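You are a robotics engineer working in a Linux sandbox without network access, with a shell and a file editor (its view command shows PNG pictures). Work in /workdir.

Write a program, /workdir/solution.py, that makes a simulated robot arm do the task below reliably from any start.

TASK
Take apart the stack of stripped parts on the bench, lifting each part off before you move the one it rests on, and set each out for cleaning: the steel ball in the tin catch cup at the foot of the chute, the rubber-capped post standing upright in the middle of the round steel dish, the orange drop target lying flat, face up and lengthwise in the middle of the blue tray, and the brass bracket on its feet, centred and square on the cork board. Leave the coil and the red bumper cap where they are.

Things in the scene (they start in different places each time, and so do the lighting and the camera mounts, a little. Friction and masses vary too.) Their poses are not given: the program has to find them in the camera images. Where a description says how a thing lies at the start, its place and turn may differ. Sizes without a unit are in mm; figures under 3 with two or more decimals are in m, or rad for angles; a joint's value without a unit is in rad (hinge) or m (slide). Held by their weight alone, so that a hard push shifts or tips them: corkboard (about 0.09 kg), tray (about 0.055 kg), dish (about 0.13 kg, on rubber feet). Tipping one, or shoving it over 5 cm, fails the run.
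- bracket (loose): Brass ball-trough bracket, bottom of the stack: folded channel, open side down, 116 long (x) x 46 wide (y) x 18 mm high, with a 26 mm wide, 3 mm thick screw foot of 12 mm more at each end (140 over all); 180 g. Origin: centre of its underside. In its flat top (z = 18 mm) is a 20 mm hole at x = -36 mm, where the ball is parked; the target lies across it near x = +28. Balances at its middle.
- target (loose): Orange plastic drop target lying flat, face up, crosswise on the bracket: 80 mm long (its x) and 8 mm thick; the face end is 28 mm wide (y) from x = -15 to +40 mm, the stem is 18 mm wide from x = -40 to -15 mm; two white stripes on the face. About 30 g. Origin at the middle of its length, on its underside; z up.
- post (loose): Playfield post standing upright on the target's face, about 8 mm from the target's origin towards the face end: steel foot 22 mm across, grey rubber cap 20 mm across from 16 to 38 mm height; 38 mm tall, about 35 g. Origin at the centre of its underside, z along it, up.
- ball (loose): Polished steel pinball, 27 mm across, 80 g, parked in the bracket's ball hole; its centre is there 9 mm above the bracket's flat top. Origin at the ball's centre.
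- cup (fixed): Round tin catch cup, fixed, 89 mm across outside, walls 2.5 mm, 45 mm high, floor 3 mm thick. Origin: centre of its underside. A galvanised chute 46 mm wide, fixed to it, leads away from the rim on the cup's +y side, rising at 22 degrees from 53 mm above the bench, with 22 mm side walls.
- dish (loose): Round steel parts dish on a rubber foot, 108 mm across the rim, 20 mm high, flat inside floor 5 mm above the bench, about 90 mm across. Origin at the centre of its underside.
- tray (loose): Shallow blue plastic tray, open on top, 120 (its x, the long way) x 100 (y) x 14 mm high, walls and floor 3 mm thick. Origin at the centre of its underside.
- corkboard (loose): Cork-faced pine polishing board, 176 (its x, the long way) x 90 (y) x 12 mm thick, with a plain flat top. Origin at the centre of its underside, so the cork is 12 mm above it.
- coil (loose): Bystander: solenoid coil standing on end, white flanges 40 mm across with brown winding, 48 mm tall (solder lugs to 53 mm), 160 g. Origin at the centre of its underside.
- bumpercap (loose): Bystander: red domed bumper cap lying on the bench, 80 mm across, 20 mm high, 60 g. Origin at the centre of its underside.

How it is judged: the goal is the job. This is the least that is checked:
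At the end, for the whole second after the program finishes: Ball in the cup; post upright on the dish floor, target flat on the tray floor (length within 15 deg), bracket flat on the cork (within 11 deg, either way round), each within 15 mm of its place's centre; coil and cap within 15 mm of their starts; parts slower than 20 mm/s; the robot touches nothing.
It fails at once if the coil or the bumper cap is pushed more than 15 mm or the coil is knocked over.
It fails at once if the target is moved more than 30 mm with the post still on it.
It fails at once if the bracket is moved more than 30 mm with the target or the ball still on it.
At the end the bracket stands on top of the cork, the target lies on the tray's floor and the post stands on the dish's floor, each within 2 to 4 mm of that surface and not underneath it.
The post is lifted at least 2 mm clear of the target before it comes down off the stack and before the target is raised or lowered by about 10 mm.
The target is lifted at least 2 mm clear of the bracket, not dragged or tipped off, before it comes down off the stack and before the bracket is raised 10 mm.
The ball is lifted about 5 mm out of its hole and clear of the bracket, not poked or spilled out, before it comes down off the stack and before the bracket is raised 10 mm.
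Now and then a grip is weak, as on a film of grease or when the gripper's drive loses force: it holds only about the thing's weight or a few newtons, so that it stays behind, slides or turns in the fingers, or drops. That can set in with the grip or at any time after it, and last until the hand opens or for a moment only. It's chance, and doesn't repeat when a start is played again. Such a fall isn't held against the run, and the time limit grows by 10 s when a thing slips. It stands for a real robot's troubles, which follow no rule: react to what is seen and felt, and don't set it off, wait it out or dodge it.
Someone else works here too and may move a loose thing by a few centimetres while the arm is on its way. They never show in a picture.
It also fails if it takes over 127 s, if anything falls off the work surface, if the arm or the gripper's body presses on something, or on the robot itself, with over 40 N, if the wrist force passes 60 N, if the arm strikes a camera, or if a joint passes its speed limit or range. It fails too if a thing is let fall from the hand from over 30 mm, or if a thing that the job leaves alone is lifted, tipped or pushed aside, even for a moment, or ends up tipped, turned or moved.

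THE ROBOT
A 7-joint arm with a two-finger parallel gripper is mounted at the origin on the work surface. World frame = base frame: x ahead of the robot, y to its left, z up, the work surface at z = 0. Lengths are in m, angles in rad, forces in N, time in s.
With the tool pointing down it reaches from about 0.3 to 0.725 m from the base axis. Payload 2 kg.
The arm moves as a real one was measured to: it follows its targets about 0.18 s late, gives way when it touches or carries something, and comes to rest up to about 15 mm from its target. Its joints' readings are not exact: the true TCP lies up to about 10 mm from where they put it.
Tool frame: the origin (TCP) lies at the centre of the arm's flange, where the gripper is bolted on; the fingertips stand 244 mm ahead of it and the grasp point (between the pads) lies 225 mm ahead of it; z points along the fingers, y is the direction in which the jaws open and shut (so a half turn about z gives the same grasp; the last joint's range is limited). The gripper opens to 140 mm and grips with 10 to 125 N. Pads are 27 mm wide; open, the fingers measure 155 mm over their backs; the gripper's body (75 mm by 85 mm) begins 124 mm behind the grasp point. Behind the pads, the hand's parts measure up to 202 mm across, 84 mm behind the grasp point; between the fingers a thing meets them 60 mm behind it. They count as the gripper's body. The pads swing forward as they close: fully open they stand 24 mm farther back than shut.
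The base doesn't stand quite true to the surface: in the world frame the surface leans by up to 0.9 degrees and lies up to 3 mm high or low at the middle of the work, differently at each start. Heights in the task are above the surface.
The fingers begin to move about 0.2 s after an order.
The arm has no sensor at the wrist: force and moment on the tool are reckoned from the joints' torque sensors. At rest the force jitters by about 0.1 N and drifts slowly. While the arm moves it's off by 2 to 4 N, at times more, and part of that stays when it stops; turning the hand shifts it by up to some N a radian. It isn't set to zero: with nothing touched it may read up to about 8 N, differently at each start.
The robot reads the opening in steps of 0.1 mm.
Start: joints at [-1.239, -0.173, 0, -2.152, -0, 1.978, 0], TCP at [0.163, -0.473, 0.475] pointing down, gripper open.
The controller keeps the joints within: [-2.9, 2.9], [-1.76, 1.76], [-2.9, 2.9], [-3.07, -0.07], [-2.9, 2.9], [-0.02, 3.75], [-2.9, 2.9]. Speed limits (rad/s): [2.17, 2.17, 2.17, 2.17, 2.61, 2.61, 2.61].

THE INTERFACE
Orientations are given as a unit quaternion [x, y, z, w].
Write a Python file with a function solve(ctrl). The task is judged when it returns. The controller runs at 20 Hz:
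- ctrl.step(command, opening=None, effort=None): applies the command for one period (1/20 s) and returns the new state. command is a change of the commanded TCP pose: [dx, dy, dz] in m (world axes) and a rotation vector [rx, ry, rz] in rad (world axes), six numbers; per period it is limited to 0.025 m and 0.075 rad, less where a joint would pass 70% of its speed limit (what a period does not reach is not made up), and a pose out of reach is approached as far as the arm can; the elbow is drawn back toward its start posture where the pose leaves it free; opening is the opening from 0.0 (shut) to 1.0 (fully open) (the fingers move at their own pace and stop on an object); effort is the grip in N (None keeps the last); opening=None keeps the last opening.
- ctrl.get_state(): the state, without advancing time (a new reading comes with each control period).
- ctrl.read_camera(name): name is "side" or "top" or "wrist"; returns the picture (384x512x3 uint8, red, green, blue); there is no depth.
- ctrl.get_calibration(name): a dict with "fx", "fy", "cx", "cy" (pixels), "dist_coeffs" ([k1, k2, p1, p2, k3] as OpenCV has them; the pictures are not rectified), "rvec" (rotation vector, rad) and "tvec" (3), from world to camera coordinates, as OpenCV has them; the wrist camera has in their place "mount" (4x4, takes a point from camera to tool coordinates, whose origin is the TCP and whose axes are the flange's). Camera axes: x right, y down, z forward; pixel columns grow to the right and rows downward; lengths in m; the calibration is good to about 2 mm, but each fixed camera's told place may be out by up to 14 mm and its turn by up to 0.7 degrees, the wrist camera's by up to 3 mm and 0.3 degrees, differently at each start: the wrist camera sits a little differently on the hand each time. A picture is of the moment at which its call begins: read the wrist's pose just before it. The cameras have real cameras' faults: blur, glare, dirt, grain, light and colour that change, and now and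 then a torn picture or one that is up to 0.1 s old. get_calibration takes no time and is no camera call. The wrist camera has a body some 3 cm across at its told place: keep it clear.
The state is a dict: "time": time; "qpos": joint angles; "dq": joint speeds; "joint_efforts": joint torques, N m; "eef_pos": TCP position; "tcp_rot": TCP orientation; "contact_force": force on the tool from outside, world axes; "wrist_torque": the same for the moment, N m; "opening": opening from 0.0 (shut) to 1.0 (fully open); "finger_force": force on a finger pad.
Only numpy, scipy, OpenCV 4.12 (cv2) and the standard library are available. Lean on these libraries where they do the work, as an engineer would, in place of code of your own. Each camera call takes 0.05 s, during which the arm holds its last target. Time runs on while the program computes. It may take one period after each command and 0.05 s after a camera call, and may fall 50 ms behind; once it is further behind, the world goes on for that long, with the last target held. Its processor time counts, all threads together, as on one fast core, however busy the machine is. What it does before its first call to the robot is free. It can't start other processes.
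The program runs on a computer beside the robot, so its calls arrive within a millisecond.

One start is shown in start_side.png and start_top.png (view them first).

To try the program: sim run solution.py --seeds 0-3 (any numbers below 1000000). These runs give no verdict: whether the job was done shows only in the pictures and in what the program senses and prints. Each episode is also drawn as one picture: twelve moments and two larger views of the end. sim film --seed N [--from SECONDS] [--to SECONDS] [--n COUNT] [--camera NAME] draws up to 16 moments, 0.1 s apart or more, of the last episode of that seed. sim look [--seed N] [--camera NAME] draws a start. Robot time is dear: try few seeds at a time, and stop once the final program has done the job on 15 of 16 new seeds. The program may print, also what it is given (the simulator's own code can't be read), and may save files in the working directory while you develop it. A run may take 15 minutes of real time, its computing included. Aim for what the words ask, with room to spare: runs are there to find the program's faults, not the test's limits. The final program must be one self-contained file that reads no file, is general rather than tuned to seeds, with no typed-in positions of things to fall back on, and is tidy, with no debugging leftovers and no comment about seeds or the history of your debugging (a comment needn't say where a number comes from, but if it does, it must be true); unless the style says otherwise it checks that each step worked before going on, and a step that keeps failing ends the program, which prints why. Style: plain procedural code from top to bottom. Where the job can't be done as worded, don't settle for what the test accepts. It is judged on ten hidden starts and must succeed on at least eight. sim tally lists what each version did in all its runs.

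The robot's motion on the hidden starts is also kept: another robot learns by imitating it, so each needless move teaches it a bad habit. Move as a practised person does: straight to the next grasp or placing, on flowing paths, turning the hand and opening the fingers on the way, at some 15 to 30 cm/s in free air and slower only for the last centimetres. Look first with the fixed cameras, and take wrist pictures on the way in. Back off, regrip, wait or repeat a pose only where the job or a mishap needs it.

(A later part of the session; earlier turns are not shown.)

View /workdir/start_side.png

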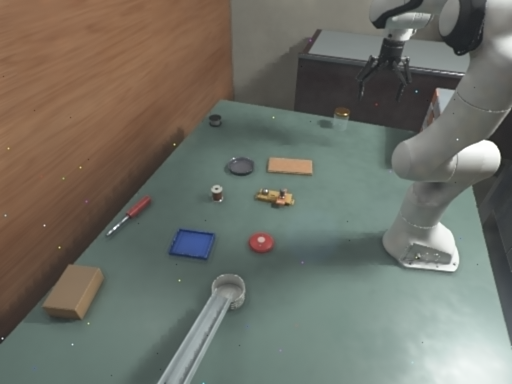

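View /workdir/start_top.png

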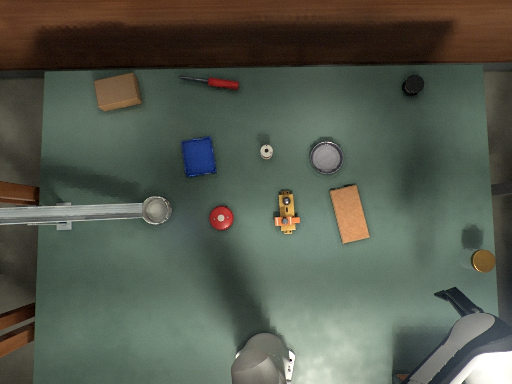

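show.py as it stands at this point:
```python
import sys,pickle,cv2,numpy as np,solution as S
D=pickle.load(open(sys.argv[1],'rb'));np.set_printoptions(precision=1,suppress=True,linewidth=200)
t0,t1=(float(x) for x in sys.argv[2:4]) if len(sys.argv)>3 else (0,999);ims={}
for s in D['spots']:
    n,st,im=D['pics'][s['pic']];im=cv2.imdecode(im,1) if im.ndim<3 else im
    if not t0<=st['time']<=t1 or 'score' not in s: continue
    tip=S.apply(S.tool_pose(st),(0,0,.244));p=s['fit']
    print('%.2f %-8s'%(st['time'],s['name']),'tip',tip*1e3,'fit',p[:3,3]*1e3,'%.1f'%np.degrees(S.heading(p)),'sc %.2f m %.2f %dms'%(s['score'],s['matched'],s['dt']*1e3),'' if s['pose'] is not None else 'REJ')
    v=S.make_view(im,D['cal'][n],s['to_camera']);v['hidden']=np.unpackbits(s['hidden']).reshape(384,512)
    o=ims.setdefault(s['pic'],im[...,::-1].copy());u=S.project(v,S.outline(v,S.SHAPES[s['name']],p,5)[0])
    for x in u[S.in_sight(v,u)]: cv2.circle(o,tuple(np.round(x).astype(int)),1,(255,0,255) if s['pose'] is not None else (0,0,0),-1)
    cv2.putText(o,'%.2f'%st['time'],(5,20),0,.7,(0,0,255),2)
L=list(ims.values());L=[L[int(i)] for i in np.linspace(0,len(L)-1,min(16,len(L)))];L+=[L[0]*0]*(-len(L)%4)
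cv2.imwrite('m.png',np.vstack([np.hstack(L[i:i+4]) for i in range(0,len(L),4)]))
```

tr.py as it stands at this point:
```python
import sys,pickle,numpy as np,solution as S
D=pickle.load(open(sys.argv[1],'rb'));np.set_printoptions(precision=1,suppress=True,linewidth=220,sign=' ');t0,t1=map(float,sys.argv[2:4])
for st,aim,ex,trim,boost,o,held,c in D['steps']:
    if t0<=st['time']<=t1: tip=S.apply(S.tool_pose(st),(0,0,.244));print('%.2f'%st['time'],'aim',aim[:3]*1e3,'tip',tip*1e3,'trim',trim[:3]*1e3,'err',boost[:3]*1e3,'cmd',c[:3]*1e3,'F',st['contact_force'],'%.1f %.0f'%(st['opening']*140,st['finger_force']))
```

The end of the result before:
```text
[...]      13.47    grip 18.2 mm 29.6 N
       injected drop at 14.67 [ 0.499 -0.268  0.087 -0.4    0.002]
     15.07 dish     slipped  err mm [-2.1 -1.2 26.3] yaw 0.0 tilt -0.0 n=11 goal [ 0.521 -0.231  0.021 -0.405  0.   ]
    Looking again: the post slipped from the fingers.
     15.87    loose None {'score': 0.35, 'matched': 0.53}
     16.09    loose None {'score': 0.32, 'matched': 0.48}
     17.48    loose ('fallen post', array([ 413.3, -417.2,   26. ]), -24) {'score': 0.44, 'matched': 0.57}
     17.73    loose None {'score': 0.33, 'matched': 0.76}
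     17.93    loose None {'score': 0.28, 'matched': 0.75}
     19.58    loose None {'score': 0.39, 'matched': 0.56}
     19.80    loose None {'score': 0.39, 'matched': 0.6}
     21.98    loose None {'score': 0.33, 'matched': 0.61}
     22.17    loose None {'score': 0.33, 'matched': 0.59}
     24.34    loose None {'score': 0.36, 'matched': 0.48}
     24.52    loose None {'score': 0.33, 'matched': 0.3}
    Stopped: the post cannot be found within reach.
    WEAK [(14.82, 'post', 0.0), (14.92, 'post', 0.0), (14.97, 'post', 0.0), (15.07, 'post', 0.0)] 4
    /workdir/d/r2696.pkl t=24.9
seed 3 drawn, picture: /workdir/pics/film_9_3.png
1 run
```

```bash
cd /workdir; python3 show.py d/r989718.pkl 4 31.5 | grep -v bracket; python3 tr.py d/r989718.pkl 13.9 15.2;python3 tr.py d/r989718.pkl 27.2 27.4; python3 tr.py d/r989718.pkl 29.9 31; cat > pics.py <<'E'
import sys,pickle,cv2,numpy as np
D=pickle.load(open(sys.argv[1],'rb'));t0,t1=map(float,sys.argv[2:4]);L=[]
for n,st,im in D['pics']:
    if t0<=st['time']<=t1: o=cv2.imdecode(im,1)[...,::-1].copy();cv2.putText(o,'%.2f'%st['time'],(5,20),0,.7,(0,0,255),2);L.append(o)
L=[L[int(i)] for i in np.linspace(0,len(L)-1,min(11,len(L)))]+[D['end']['top'][...,::-1]];L+=[L[0]*0]*(-len(L)%4)
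cv2.imwrite('m2.png',np.vstack([np.hstack(L[i:i+4]) for i in range(0,len(L),4)]))
E
python3 pics.py d/r2696.pkl 14.7 20
```

View /workdir/m.png

View /workdir/m2.png

```text
5.68 cup      tip [546.4 175.6 133.8] fit [578.  289.3   8.5] 4.6 sc 0.43 m 0.77 59ms 
5.83 cup      tip [553.9 214.4 133.6] fit [578.4 289.8   9.9] 4.8 sc 0.52 m 0.80 35ms 
5.98 cup      tip [561.5 251.2 132.9] fit [578.7 290.4  10.3] 4.5 sc 0.57 m 0.88 36ms 
6.13 cup      tip [569.1 279.4 120.8] fit [578.7 292.    7.9] 4.4 sc 0.51 m 0.88 40ms 
6.28 cup      tip [574.4 291.8  94.9] fit [578.4 288.9   2.4] 4.4 sc 0.51 m 0.79 44ms 
6.43 cup      tip [577.5 291.3  65.9] fit [577.5 289.6   2.2] 4.4 sc 0.43 m 0.84 43ms 
6.58 cup      tip [579.1 289.3  44.7] fit [577.4 293.    7.5] 4.8 sc 0.40 m 0.84 35ms 
10.33 post     tip [552.8 -83.5 125.1] fit [ 548.  -129.3   27.5] -25.4 sc 0.47 m 0.93 11ms 
10.48 post     tip [ 550.4 -110.   125. ] fit [ 547.7 -129.8   27. ] -28.3 sc 0.79 m 1.00 7ms 
10.63 post     tip [ 548.  -123.1  124.1] fit [ 547.4 -130.1   26.7] -27.1 sc 0.77 m 1.00 11ms 
10.78 post     tip [ 547.4 -129.4  111.5] fit [ 547.4 -129.6   26.5] -25.7 sc 0.79 m 1.00 12ms 
10.93 post     tip [ 546.5 -129.9   86.6] fit [ 547.5 -128.8   26.6] -26.6 sc 0.78 m 1.00 3ms 
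11.08 post     tip [ 546.  -129.    64.9] fit [ 547.6 -128.    26.6] -28.3 sc 0.79 m 1.00 11ms 
11.23 post     tip [ 546.  -128.9   51.3] fit [ 547.7 -127.6   26.5] -26.3 sc 0.77 m 0.97 12ms 
11.83 dish     tip [ 546.7 -128.4   41.4] fit [671.8 -49.2   8.1] 7.0 sc 0.56 m 0.43 16ms REJ
11.98 dish     tip [ 546.9 -128.2   41.6] fit [672.  -49.2   7.8] 7.3 sc 0.55 m 0.37 15ms REJ
12.13 dish     tip [ 546.8 -128.7   52.8] fit [671.8 -49.3   9.8] 5.9 sc 0.57 m 0.41 20ms REJ
12.28 dish     tip [ 550.9 -126.4   76. ] fit [674.9 -50.    3.1] 6.5 sc 0.64 m 0.36 20ms REJ
12.43 dish     tip [ 563.4 -115.1   95.5] fit [673.2 -38.6   7.9] 1.8 sc 0.83 m 0.74 19ms 
12.58 dish     tip [584.6 -95.6 105.4] fit [674.  -39.2  10.9] 2.4 sc 1.11 m 0.72 15ms 
12.73 dish     tip [612.5 -72.7 105.4] fit [675.  -39.2  10.5] 1.4 sc 1.12 m 0.73 20ms 
12.88 dish     tip [639.8 -53.3  97.7] fit [675.2 -37.3  16.3] 0.5 sc 0.96 m 0.60 19ms 
13.03 dish     tip [660.  -41.   80.2] fit [675.6 -36.5  13.9] 5.2 sc 0.77 m 0.58 20ms 
13.18 dish     tip [668.3 -37.8  59.6] fit [675.9 -35.8  12.6] 7.3 sc 0.71 m 0.65 20ms 
28.13 dish     tip [667.  -39.   65.1] fit [676.5 -37.3   8.2] 6.4 sc 0.72 m 0.68 19ms 
28.28 dish     tip [666.7 -38.3  79.1] fit [676.  -36.7  13.5] 3.8 sc 0.75 m 0.63 11ms 
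28.43 dish     tip [666.5 -38.4  83.1] fit [675.9 -36.8  13.5] 3.5 sc 0.75 m 0.64 19ms 
28.58 dish     tip [668.1 -39.   73.6] fit [679.6 -34.9  13.1] 0.9 sc 0.72 m 0.49 23ms 
31.48 post     tip [677.  -38.1  39.2] fit [677.4 -37.8   7.1] -26.3 sc 0.47 m 0.83 8ms 
31.48 dish     tip [677.  -38.1  39.2] fit [680.9 -34.2  17.5] 2.4 sc 0.72 m 0.37 11ms REJ
13.93 aim [675.3 -37.2  22.2] tip [674.7 -36.9  25.4] trim [-0.6 -0.5  0.1] err [ 0.8 -0.4 -0.5] cmd [-0.2 -0.  -1.5] F [ 2.7 -3.6  0.8] 18.2 30
13.98 aim [675.3 -37.2  20.7] tip [674.8 -36.9  23.8] trim [-0.6 -0.5  0.1] err [ 0.6 -0.3 -0.6] cmd [-0.1  0.  -1.5] F [ 2.3 -4.   1.3] 18.2 30
14.03 aim [675.3 -37.2  19.2] tip [674.9 -37.   22.3] trim [-0.5 -0.5  0.1] err [ 0.5 -0.3 -0.5] cmd [-0.1 -0.  -1.5] F [ 2.2 -4.6  0.2] 18.2 30
14.08 aim [675.3 -37.2  17.7] tip [675.4 -36.9  22.2] trim [-0.5 -0.5  0.1] err [ 0.4 -0.2 -0.5] cmd [-0.  -0.  -1.5] F [ 2.4 -4.4  0.2] 18.2 30
14.13 aim [675.3 -37.2  16.4] tip [675.7 -36.8  22.1] trim [-0.5 -0.5  0. ] err [-0.1 -0.3 -1.9] cmd [ 0.  -0.1 -0.7] F [ 1.9 -3.2  1.2] 18.2 30
14.18 aim [675.3 -37.2  15.5] tip [675.9 -36.7  22.1] trim [-0.5 -0.5 -0.1] err [-0.4 -0.4 -3.3] cmd [ 0.1 -0.1 -0.6] F [ 1.5 -3.2  2.5] 18.2 30
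14.23 aim [675.3 -37.2  15. ] tip [676.  -36.7  22.1] trim [-0.6 -0.5 -0.3] err [-0.6 -0.5 -4.5] cmd [ 0.2 -0.1 -0.8] F [ 1.6 -3.1  3.6] 18.2 30
14.28 aim [675.3 -37.2  14.7] tip [676.1 -36.7  22.1] trim [-0.6 -0.5 -0.5] err [-0.7 -0.5 -5.4] cmd [ 0.2  0.  -0.8] F [ 1.6 -3.1  3.2] 18.2 30
14.33 aim [675.3 -37.2  14.5] tip [676.1 -36.7  22.1] trim [-0.6 -0.6 -0.8] err [-0.8 -0.5 -6.2] cmd [ 0.2 -0.  -0.7] F [ 1.5 -3.   3.9] 18.2 30
14.38 aim [675.3 -37.2  14.4] tip [676.1 -36.7  22.1] trim [-0.7 -0.6 -1.1] err [-0.8 -0.5 -6.7] cmd [ 0.1  0.  -0.6] F [ 1.4 -3.   4. ] 18.2 30
14.43 aim [675.3 -37.2  14.4] tip [676.1 -36.7  22.1] trim [-0.7 -0.6 -1.5] err [-0.8 -0.5 -7. ] cmd [-0.  -0.  -0.5] F [ 1.1 -3.1  4.2] 18.2 30
14.48 aim [675.3 -37.2  14.4] tip [676.1 -36.7  22.1] trim [-0.8 -0.6 -1.9] err [-0.7 -0.5 -7.2] cmd [-0.  -0.  -0.5] F [ 1.2 -3.2  4.7] 18.2 30
14.53 aim [675.3 -37.2  14.4] tip [676.1 -36.7  22. ] trim [-0.8 -0.7 -2.2] err [-0.8 -0.5 -7.4] cmd [-0.   0.  -0.4] F [ 0.8 -3.1  5.1] 18.2 30
14.58 aim [675.3 -37.2  14.4] tip [676.1 -36.7  22. ] trim [-0.8 -0.7 -2.6] err [-0.8 -0.5 -7.4] cmd [-0.   0.  -0.4] F [ 0.9 -3.   5.2] 18.2 30
14.63 aim [675.3 -37.2  14.5] tip [676.1 -36.7  22. ] trim [-0.9 -0.7 -3. ] err [-0.8 -0.5 -7.5] cmd [-0.   0.  -0.4] F [ 0.9 -2.9  5.3] 18.2 30
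14.68 aim [675.3 -37.2  14.5] tip [676.1 -36.7  22. ] trim [-0.9 -0.7 -3.4] err [-0.8 -0.5 -7.5] cmd [-0.   0.1 -0.4] F [ 0.7 -3.3  5.6] 18.2 30
14.73 aim [675.3 -37.2  14.5] tip [676.2 -36.7  22. ] trim [-1.  -0.8 -3.7] err [-0.8 -0.5 -7.5] cmd [-0.   0.  -0.4] F [ 0.5 -3.6  5.9] 18.2 30
14.78 aim [675.3 -37.2  14.5] tip [676.3 -36.7  22. ] trim [-1.  -0.8 -4.1] err [-0.9 -0.5 -7.5] cmd [-0.   0.  -0.4] F [ 0.4 -4.   6.8] 18.2 30
14.83 aim [675.3 -37.2  14.5] tip [676.4 -36.7  22. ] trim [-1.  -0.8 -4.5] err [-1.  -0.5 -7.5] cmd [-0.   0.  -0.4] F [ 0.  -3.6  7.3] 18.2 30
14.88 aim [675.3 -37.2  14.5] tip [676.3 -36.7  22. ] trim [-1.1 -0.8 -4.9] err [-1.  -0.5 -7.5] cmd [-0.  -0.  -0.4] F [ 0.2 -3.4  7.5] 18.2 30
14.93 aim [675.3 -37.2  14.5] tip [676.3 -36.7  22. ] trim [-1.2 -0.9 -5.2] err [-1.  -0.5 -7.5] cmd [ 0.  -0.  -0.4] F [-0.2 -3.7  7.8] 18.2 30
14.98 aim [675.3 -37.2  14.5] tip [676.4 -36.7  22. ] trim [-1.2 -0.9 -5.6] err [-1.  -0.5 -7.5] cmd [-0.  -0.1 -0.4] F [-0.3 -3.7  8. ] 18.2 30
15.03 aim [675.3 -37.2  14.5] tip [676.4 -36.7  22. ] trim [-1.3 -0.9 -6. ] err [-1.  -0.5 -7.5] cmd [-0.  -0.1 -0.4] F [-0.4 -3.6  8.3] 18.2 30
15.08 aim [675.3 -37.2  14.5] tip [676.3 -36.7  22. ] trim [-1.3 -0.9 -6.4] err [-1.  -0.5 -7.5] cmd [ 0.   0.  -0.4] F [-0.3 -3.5  8.4] 18.2 30
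15.13 aim [675.3 -37.2  14.5] tip [676.4 -36.7  22. ] trim [-1.4 -0.9 -6.7] err [-1.  -0.4 -7.5] cmd [-0.   0.1 -0.4] F [-0.6 -3.9  8.6] 18.2 30
15.18 aim [675.3 -37.2  14.5] tip [676.3 -36.7  21.9] trim [-1.4 -1.  -7.1] err [-1.  -0.5 -7.5] cmd [-0.   0.1 -0.4] F [-0.7 -3.2  8.6] 18.2 30
27.23 aim [675.3 -37.2  14.5] tip [676.1 -36.9  21. ] trim [-11.8  -5.5 -50. ] err [-0.8 -0.3 -6.6] cmd [-0. -0.  0.] F [-4.1 -2.4 31.3] 18.2 32
27.28 aim [675.3 -37.2  14.5] tip [676.1 -36.9  21. ] trim [-11.9  -5.5 -50. ] err [-0.8 -0.3 -6.6] cmd [-0. -0. -0.] F [-4.2 -2.3 31.4] 18.2 32
27.33 aim [675.3 -37.2  14.5] tip [676.1 -36.9  21.1] trim [-11.9  -5.5 -50. ] err [-0.8 -0.3 -6.6] cmd [-0. -0.  0.] F [-4.2 -2.3 31.4] 18.2 32
27.38 aim [675.3 -37.2  16.5] tip [676.1 -36.9  21. ] trim [-11.9  -5.5 -50. ] err [-0.8 -0.3 -6.6] cmd [  1.3   0.1  16.3] F [-4.1 -2.3 31.3] 18.2 32
29.93 aim [675.7 -37.4  41.6] tip [667.8 -38.   22.5] trim [ -2.5  -4.  -19.7] err [  8.    0.7  20. ] cmd [ 0.  -0.   0.6] F [ 1.5 -4.9 -0.3] 18.2 30
29.98 aim [675.7 -37.4  41.3] tip [668.2 -37.9  22.7] trim [ -2.1  -4.  -18.8] err [  7.8   0.6  19.6] cmd [-0.1 -0.   0.6] F [ 2.4 -4.7 -0.1] 18.2 30
30.03 aim [675.7 -37.4  41.1] tip [668.6 -38.   23.1] trim [ -1.8  -3.9 -17.9] err [  7.5   0.6  19.1] cmd [-0.3  0.   0.5] F [ 2.7 -3.9  0.1] 18.2 30
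30.08 aim [675.7 -37.4  40.8] tip [669.  -38.   23.5] trim [ -1.4  -3.9 -17. ] err [  7.1   0.6  18.5] cmd [-0.4  0.   0.5] F [ 2.8 -2.8 -0.2] 18.2 30
30.13 aim [675.7 -37.4  40.5] tip [669.4 -38.   24. ] trim [ -1.1  -3.9 -16.1] err [  6.7   0.6  17.8] cmd [-0.5  0.   0. ] F [ 2.7 -3.2 -1.2] 18.2 30
30.18 aim [675.7 -37.4  40.1] tip [669.7 -38.   24.5] trim [ -0.8  -3.9 -15.4] err [  6.3   0.7  17. ] cmd [-0.4  0.1 -0.3] F [ 2.9 -3.8 -1.8] 18.2 30
30.23 aim [675.7 -37.4  39.5] tip [670.2 -38.   25.1] trim [ -0.6  -3.8 -14.7] err [  5.9   0.7  16.1] cmd [-0.3  0.  -0.6] F [ 1.8 -3.5 -1. ] 18.2 30
30.28 aim [675.7 -37.4  38.9] tip [671.1 -38.1  25.6] trim [ -0.4  -3.8 -14.1] err [  5.4   0.7  15.2] cmd [-0.6  0.1 -0.7] F [ 2.  -2.8 -0.7] 18.2 30
30.33 aim [675.7 -37.4  38. ] tip [672.5 -38.2  25.9] trim [ -0.2  -3.8 -13.6] err [  4.6   0.7  14.2] cmd [-1.   0.1 -1. ] F [ 3.5 -2.6 -1.5] 18.2 30
30.38 aim [675.7 -37.4  36.9] tip [673.9 -38.3  26.3] trim [ -0.1  -3.8 -13.3] err [  3.2   0.8  13.2] cmd [-1.5  0.1 -1.6] F [ 3.7 -3.1 -0.7] 18.2 30
30.43 aim [675.7 -37.4  35.5] tip [675.2 -38.4  26.6] trim [ -0.1  -3.7 -13. ] err [  1.7   0.9  12. ] cmd [-0.6  0.  -2.4] F [ 3.1 -3.7 -0.6] 18.2 30
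30.48 aim [675.7 -37.4  34.1] tip [676.  -38.4  26.6] trim [ -0.1  -3.7 -12.8] err [  0.4   1.   10.7] cmd [ 1.2 -0.1 -3.3] F [ 3.8 -2.8 -0.2] 18.2 30
30.53 aim [675.7 -37.4  32.6] tip [676.3 -38.4  26.3] trim [ -0.1  -3.7 -12.6] err [-0.4  1.   9.5] cmd [ 1.3 -0.1 -3.1] F [ 3.1 -3.  -0.7] 18.2 30
30.58 aim [675.7 -37.4  31.1] tip [676.1 -38.4  25.4] trim [ -0.1  -3.7 -12.4] err [-0.6  1.1  8.6] cmd [ 1.4 -0.1 -2. ] F [ 2.8 -2.8 -0.2] 18.2 30
30.63 aim [675.7 -37.4  29.6] tip [675.8 -38.4  24.2] trim [ -0.1  -3.6 -12.2] err [-0.4  1.   8. ] cmd [ 2.5 -0.1 -1.3] F [ 1.6 -3.6  0.1] 18.2 30
30.68 aim [675.7 -37.4  28.1] tip [675.7 -38.3  22.7] trim [ -0.1  -3.6 -12.1] err [-0.1  1.   7.8] cmd [ 1.6 -0.1 -1.2] F [ 1.9 -2.9 -1.4] 18.2 30
30.73 aim [675.7 -37.4  26.6] tip [676.1 -38.3  21.9] trim [ -0.1  -3.6 -11.9] err [-0.1  1.   8. ] cmd [-0.5  0.  -1.4] F [ 3.2 -3.   1.1] 18.2 30
30.78 aim [675.7 -37.4  25.1] tip [676.5 -38.2  21.9] trim [ -0.1  -3.6 -11.7] err [-0.4  1.   7.3] cmd [-1.1  0.  -1.6] F [ 0.8 -3.1  3.9] 18.2 30
30.83 aim [675.7 -37.4  21.9] tip [676.6 -38.2  21.9] trim [ -0.2  -3.5 -11.7] err [-0.9  0.9  0. ] cmd [-0.5  0.   0.4] F [ 1.  -3.1  4. ] 18.2 30
30.88 aim [675.7 -37.4  21.9] tip [676.7 -38.2  21.9] trim [ -0.2  -3.5 -11.7] err [-1.   0.9 -0. ] cmd [-0.  0.  0.] F [ 1.2 -3.3  3.9] 18.2 30
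30.93 aim [675.7 -37.4  21.9] tip [676.7 -38.2  21.9] trim [ -0.3  -3.5 -11.7] err [-1.   0.9 -0. ] cmd [-0.  0.  0.] F [ 1.2 -3.3  3.6] 18.2 30
30.98 aim [675.7 -37.4  21.9] tip [676.6 -38.2  21.9] trim [ -0.3  -3.4 -11.7] err [-1.   0.9 -0. ] cmd [-0.  0. -0.] F [ 1.2 -3.3  3.7] 18.2 30
```

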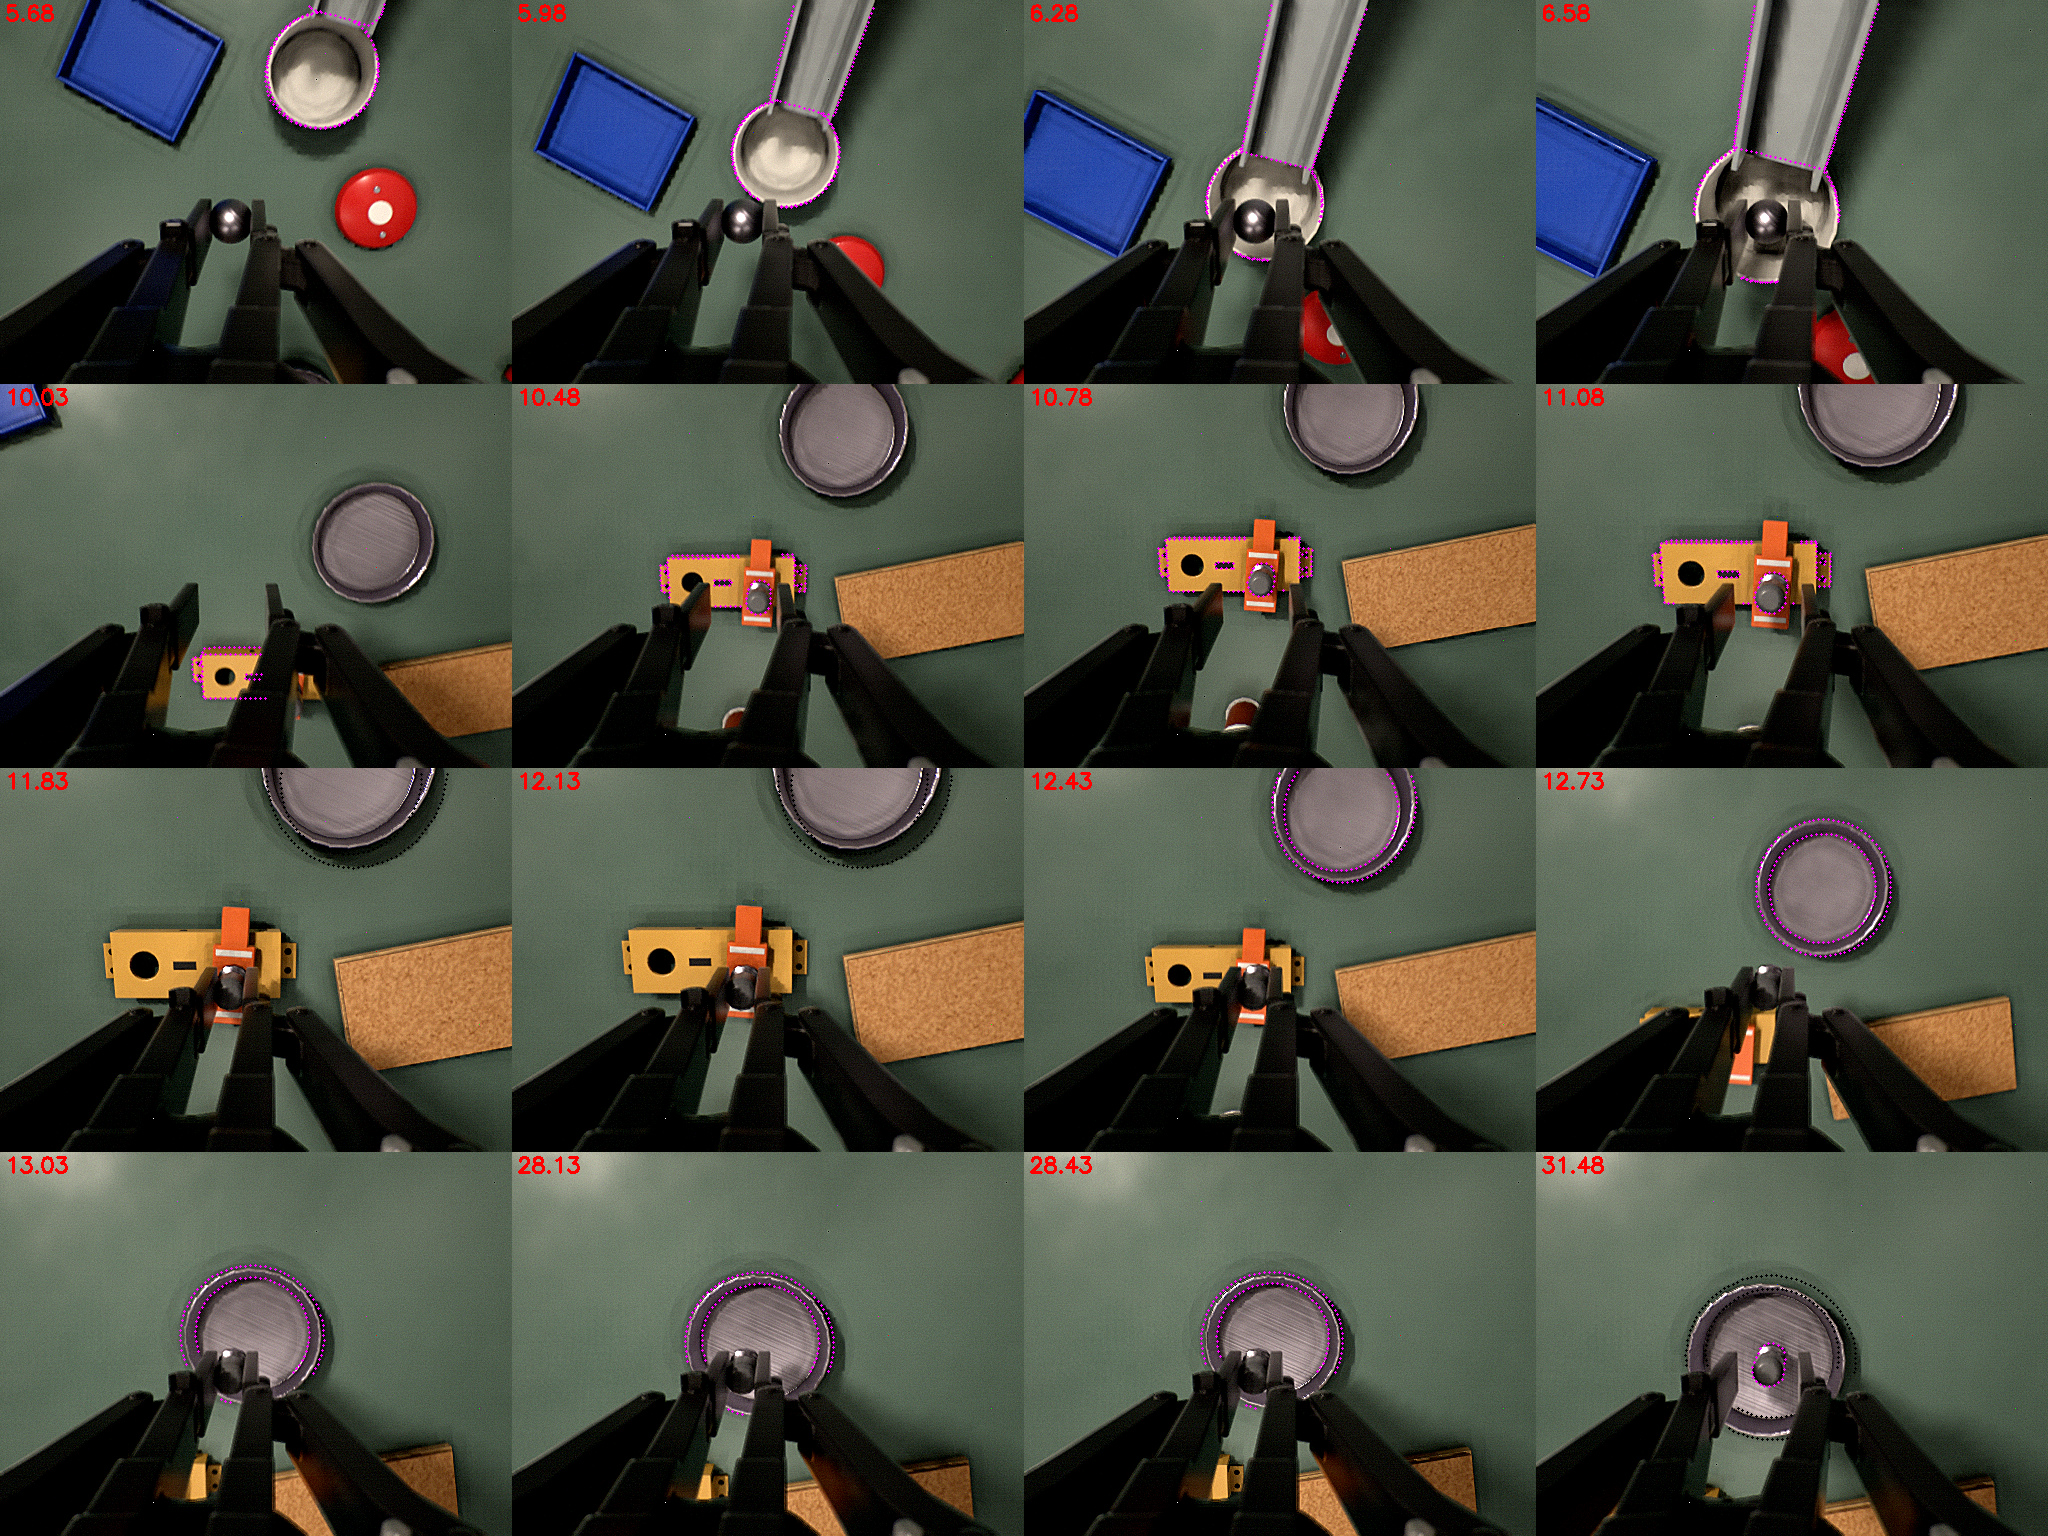

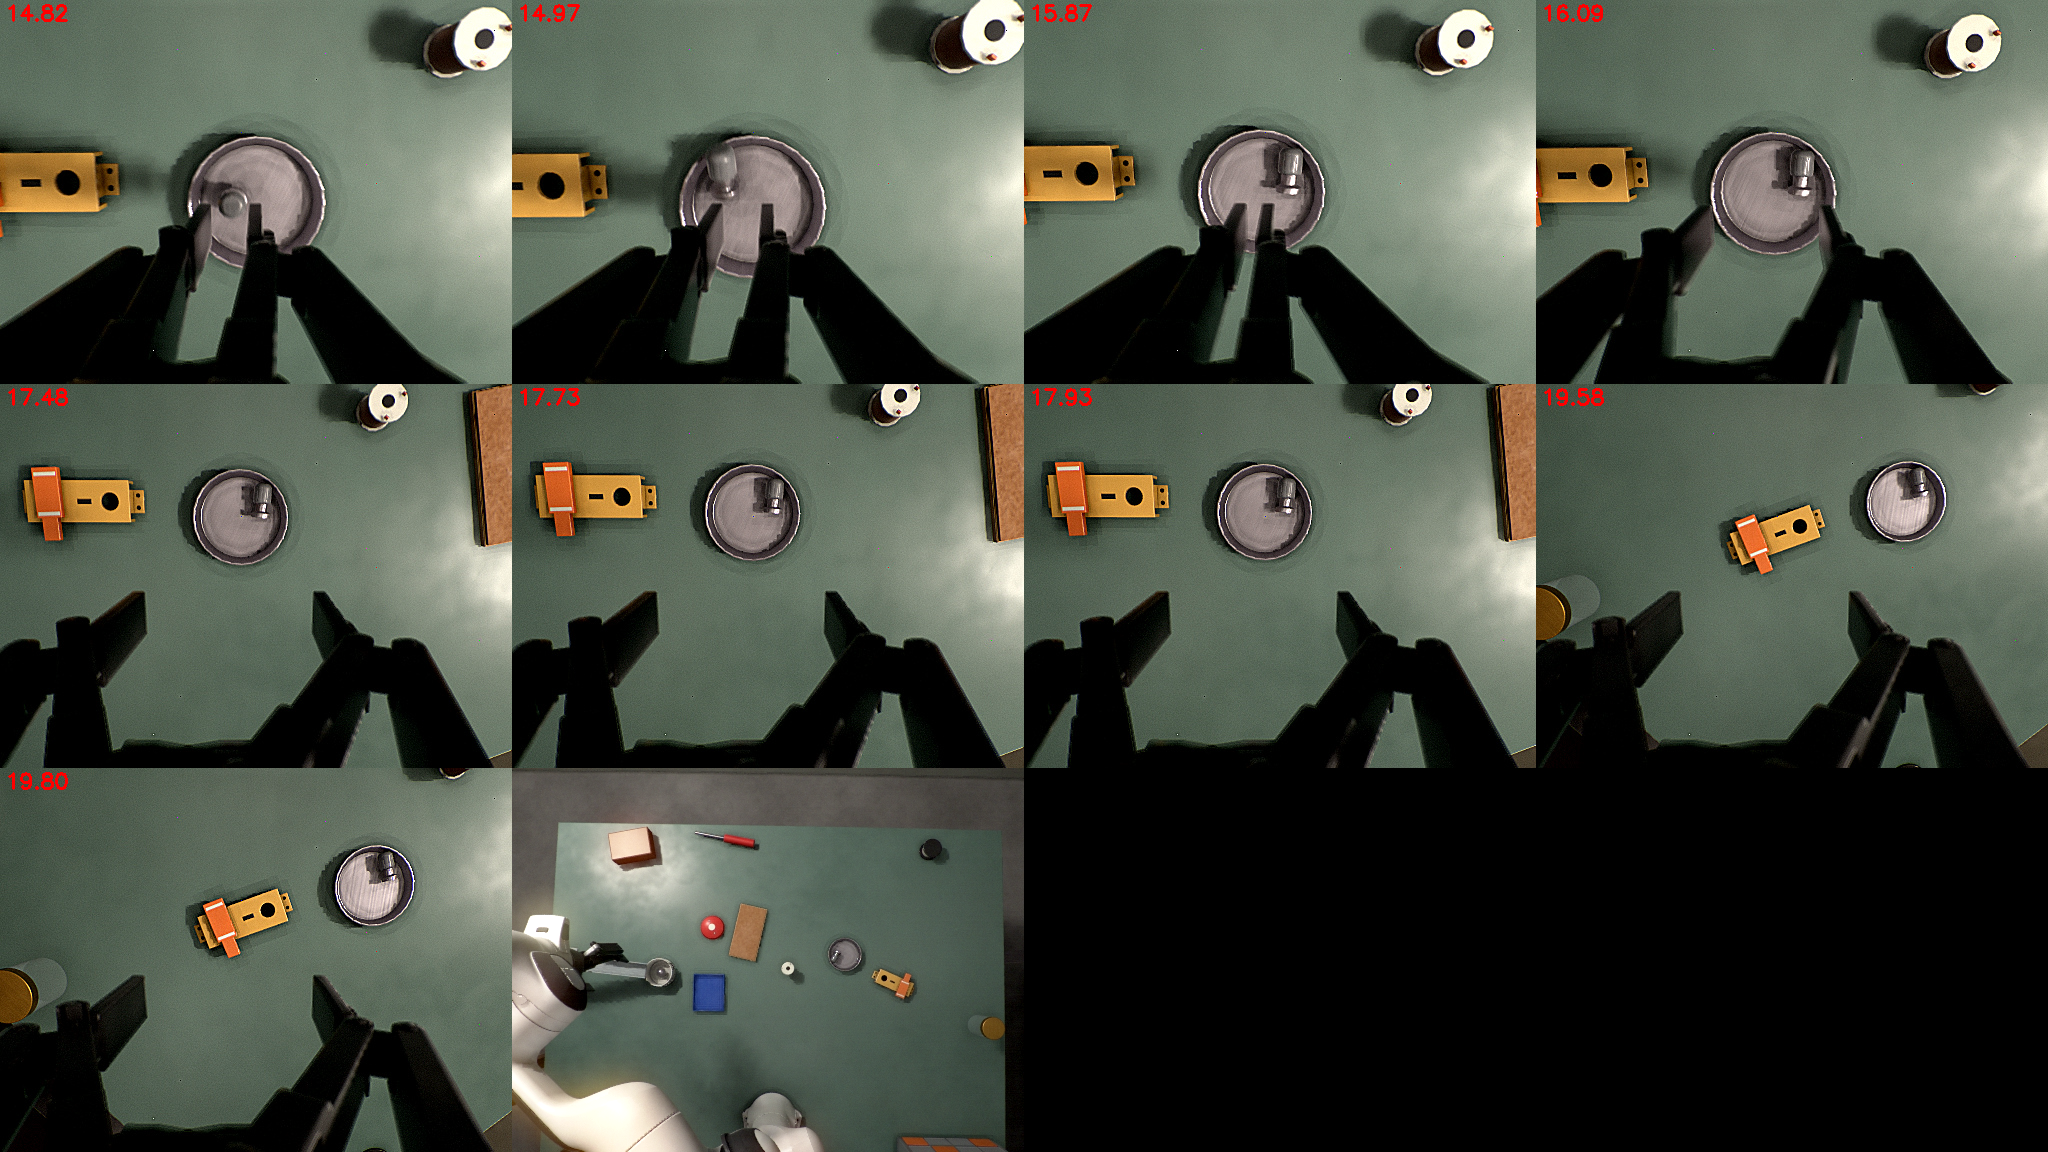

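```bash
cd /workdir; cat > rect.py <<'E'
import pickle,cv2,numpy as np,solution as S
def view(D,t):
    n,st,im=min(D['pics'],key=lambda p:abs(p[1]['time']-t));im=cv2.imdecode(im,1) if im.ndim<3 else im;T=S.tool_pose(st)
    return S.cover(S.make_view(im,D['cal'][n],np.linalg.inv(T@D['mount'])),[S.apply(T,p) for p in S.finger_solids(st['opening']*.14)])
def rect(v,P,z,half,n=600):
    X,Y=np.meshgrid(*[np.linspace(-half,half,n+1)]*2);u=S.project(v,S.apply(P,np.c_[X.ravel(),Y.ravel(),0*X.ravel()+z])).reshape(*X.shape,2).astype(np.float32)
    o=cv2.remap(v['image'][...,::-1].copy(),u,None,cv2.INTER_CUBIC);return (255*(o/255)**.7).astype(np.uint8)
if __name__=='__main__':
    D=pickle.load(open('d/r2696.pkl','rb'));v=view(D,16.09);dz=D['things']['dish'];print(dz[:3,3],D['things']['bracket'][:3,3])
    ray=np.linalg.inv(v['to_camera'])[:3,:3]@np.linalg.inv(v['matrix'])@[266,172,1];c=v['eye']+ray*(.0155-v['eye'][2])/ray[2];print(c)
    a=rect(v,S.frame(c,-.4),0,.03)
    for k in range(0,601,50): cv2.line(a,(k,0),(k,12),(0,0,255));cv2.line(a,(0,k),(12,k),(0,0,255))
    D=pickle.load(open('d/r989718.pkl','rb'));v=view(D,12.73);out=[a]
    for z,r in ((20,54),(5,45)):
        p,m=S.refine(v,[(S.rings((r,z)),False)],S.PLAIN,S.frame((.676,-.038,.001)),1e-5);print(p[:3,3],m);b=rect(v,p,z*1e-3,.06)
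        for rr in (40,45,50,55): cv2.ellipse(b,(300,300),(rr*5,rr*5),0,-8,8,(0,0,255));cv2.ellipse(b,(300,300),(rr*5,rr*5),0,172,188,(0,0,255));cv2.ellipse(b,(300,300),(rr*5,rr*5),0,82,98,(0,0,255));cv2.ellipse(b,(300,300),(rr*5,rr*5),0,262,278,(0,0,255))
        out.append(b)
    cv2.imwrite('m.png',np.hstack(out))
E
python3 rect.py; python3 tr.py d/r989718.pkl 6.8 7.8
```

View /workdir/m.png

```text
[ 0.52247643 -0.23504955  0.0087835 ] [ 4.25565286e-01 -4.01035402e-01  1.27382976e-04]
[ 0.51382485 -0.20171405  0.0155    ]
[ 0.67529836 -0.03834467  0.00100019] 0.8543689250946045
[ 0.6766223  -0.04150527  0.00099999] 0.7487109303474426
6.83 aim [ 578.1  288.9   23.2] tip [ 578.8  288.6   26.6] trim [ 0.   0.1  0.4] err [-0.3  0.4  1.2] cmd [ 0.  -0.3 -1.8] F [ 0.7 -3.5 -2.8] 25.6 10
6.88 aim [ 578.   288.9   21.6] tip [ 578.8  288.3   24.4] trim [ 0.   0.1  0.5] err [-0.4  0.5  1.1] cmd [ 0.1 -0.5 -1.8] F [ 0.1 -3.2 -1.3] 25.6 10
6.93 aim [ 577.9  288.9   20.1] tip [ 578.7  288.    22.4] trim [-0.   0.1  0.5] err [-0.5  0.7  1.1] cmd [ 0.2 -0.6 -1.7] F [ 0.9 -2.6 -2. ] 25.6 10
6.98 aim [ 577.9  288.8   18.5] tip [ 578.7  287.7   20.7] trim [-0.   0.1  0.5] err [-0.6  0.9  1.1] cmd [ 0.2 -0.5 -1.5] F [ 0.  -3.  -2.2] 25.6 10
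7.03 aim [ 577.8  288.8   17. ] tip [ 578.8  287.4   19.1] trim [-0.   0.1  0.5] err [-0.7  1.2  1. ] cmd [ 0.1 -0.4 -1.4] F [ 0.3 -4.3 -2.1] 25.6 10
7.08 aim [ 577.8  288.9   15.5] tip [ 578.8  287.2   17.6] trim [-0.   0.1  0.5] err [-0.8  1.5  0.9] cmd [ 0.  -0.1 -1.4] F [ 0.4 -4.  -1.4] 25.6 10
7.13 aim [ 577.8  288.9   14. ] tip [ 578.8  287.    16.1] trim [-0.1  0.2  0.6] err [-0.9  1.7  0.8] cmd [ 0.   0.  -1.4] F [ 1.2 -3.7 -1.6] 25.6 10
7.18 aim [ 577.8  288.9   12.5] tip [ 578.9  286.8   14.8] trim [-0.1  0.2  0.6] err [-1.   1.9  0.7] cmd [ 0.   0.1 -1.4] F [-0.2 -4.2 -0.2] 25.6 10
7.23 aim [ 577.8  288.9   11. ] tip [ 579.   286.7   13.7] trim [-0.1  0.3  0.6] err [-1.   2.1  0.5] cmd [-0.   0.2 -1.5] F [ 0.2 -3.4  0.3] 25.6 10
7.28 aim [ 577.8  288.9    9.5] tip [ 579.2  286.9   13. ] trim [-0.1  0.3  0.6] err [-1.2  2.2 -0. ] cmd [-0.2  0.4 -1.6] F [-0.4 -4.6 -0.4] 25.6 10
7.33 aim [ 577.8  288.9    8. ] tip [ 579.2  287.2   12.5] trim [-0.2  0.3  0.6] err [-1.3  1.9 -0.9] cmd [-0.3  0.5 -1.8] F [-0.5 -3.6  0.6] 25.6 10
7.38 aim [ 577.8  288.9    6.5] tip [ 579.4  287.2   11.8] trim [-0.2  0.4  0.5] err [-1.4  1.7 -1.8] cmd [-0.1  0.2 -1.9] F [ 0.9 -4.1  0.2] 25.6 10
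7.43 aim [ 577.8  288.9    5. ] tip [ 579.9  286.8   10.8] trim [-0.2  0.4  0.5] err [-1.6  1.7 -2.6] cmd [ 0.2 -0.4 -1.7] F [ 0.3 -3.2  1.1] 25.6 10
7.48 aim [ 577.8  288.9    3.5] tip [ 580.7  286.4   10. ] trim [-0.3  0.5  0.4] err [-2.1  2.1 -3.2] cmd [ 0.1 -0.4 -1.4] F [ 2.  -2.2  3.4] 26.0 8
7.53 aim [ 577.8  288.9    2. ] tip [ 582.   286.9   10. ] trim [-0.3  0.5  0.3] err [-2.9  2.4 -3.9] cmd [-0.1 -0.2 -1.4] F [ 1.2 -2.3  3.5] 26.0 8
7.58 aim [ 577.8  288.9    0.9] tip [ 582.4  287.7   10. ] trim [-0.4  0.6  0.2] err [-4.2  2.  -5.4] cmd [-0.1 -0.1 -0.4] F [ 1.1 -4.3  3.4] 26.0 9
7.63 aim [ 577.8  288.9    0.1] tip [ 581.9  289.3   10. ] trim [-0.6  0.6 -0.1] err [-4.6  1.1 -6.8] cmd [-0.  -0.1 -0.6] F [ 1.1 -3.3  3.7] 26.0 9
7.68 aim [577.8 288.9  -0.3] tip [ 581.8  290.5   10.2] trim [-0.8  0.6 -0.4] err [-4.1 -0.4 -7.9] cmd [ 0.  -0.2 -1.2] F [-0.2 -3.4  1.2] 24.2 31
7.73 aim [577.8 288.9  -0.6] tip [ 581.8  290.5   10. ] trim [-1.   0.5 -0.9] err [-4.  -1.6 -8.9] cmd [-0.5  1.  -1.5] F [-1.1 -5.1  9.5] 24.2 37
7.78 aim [ 577.8  288.9   10. ] tip [ 581.8  290.4    9.9] trim [-1.2  0.4 -0.9] err [-4.  -1.7  0. ] cmd [-3.7 -0.9 18.5] F [-2.9 -3.  11. ] 24.2 38
```

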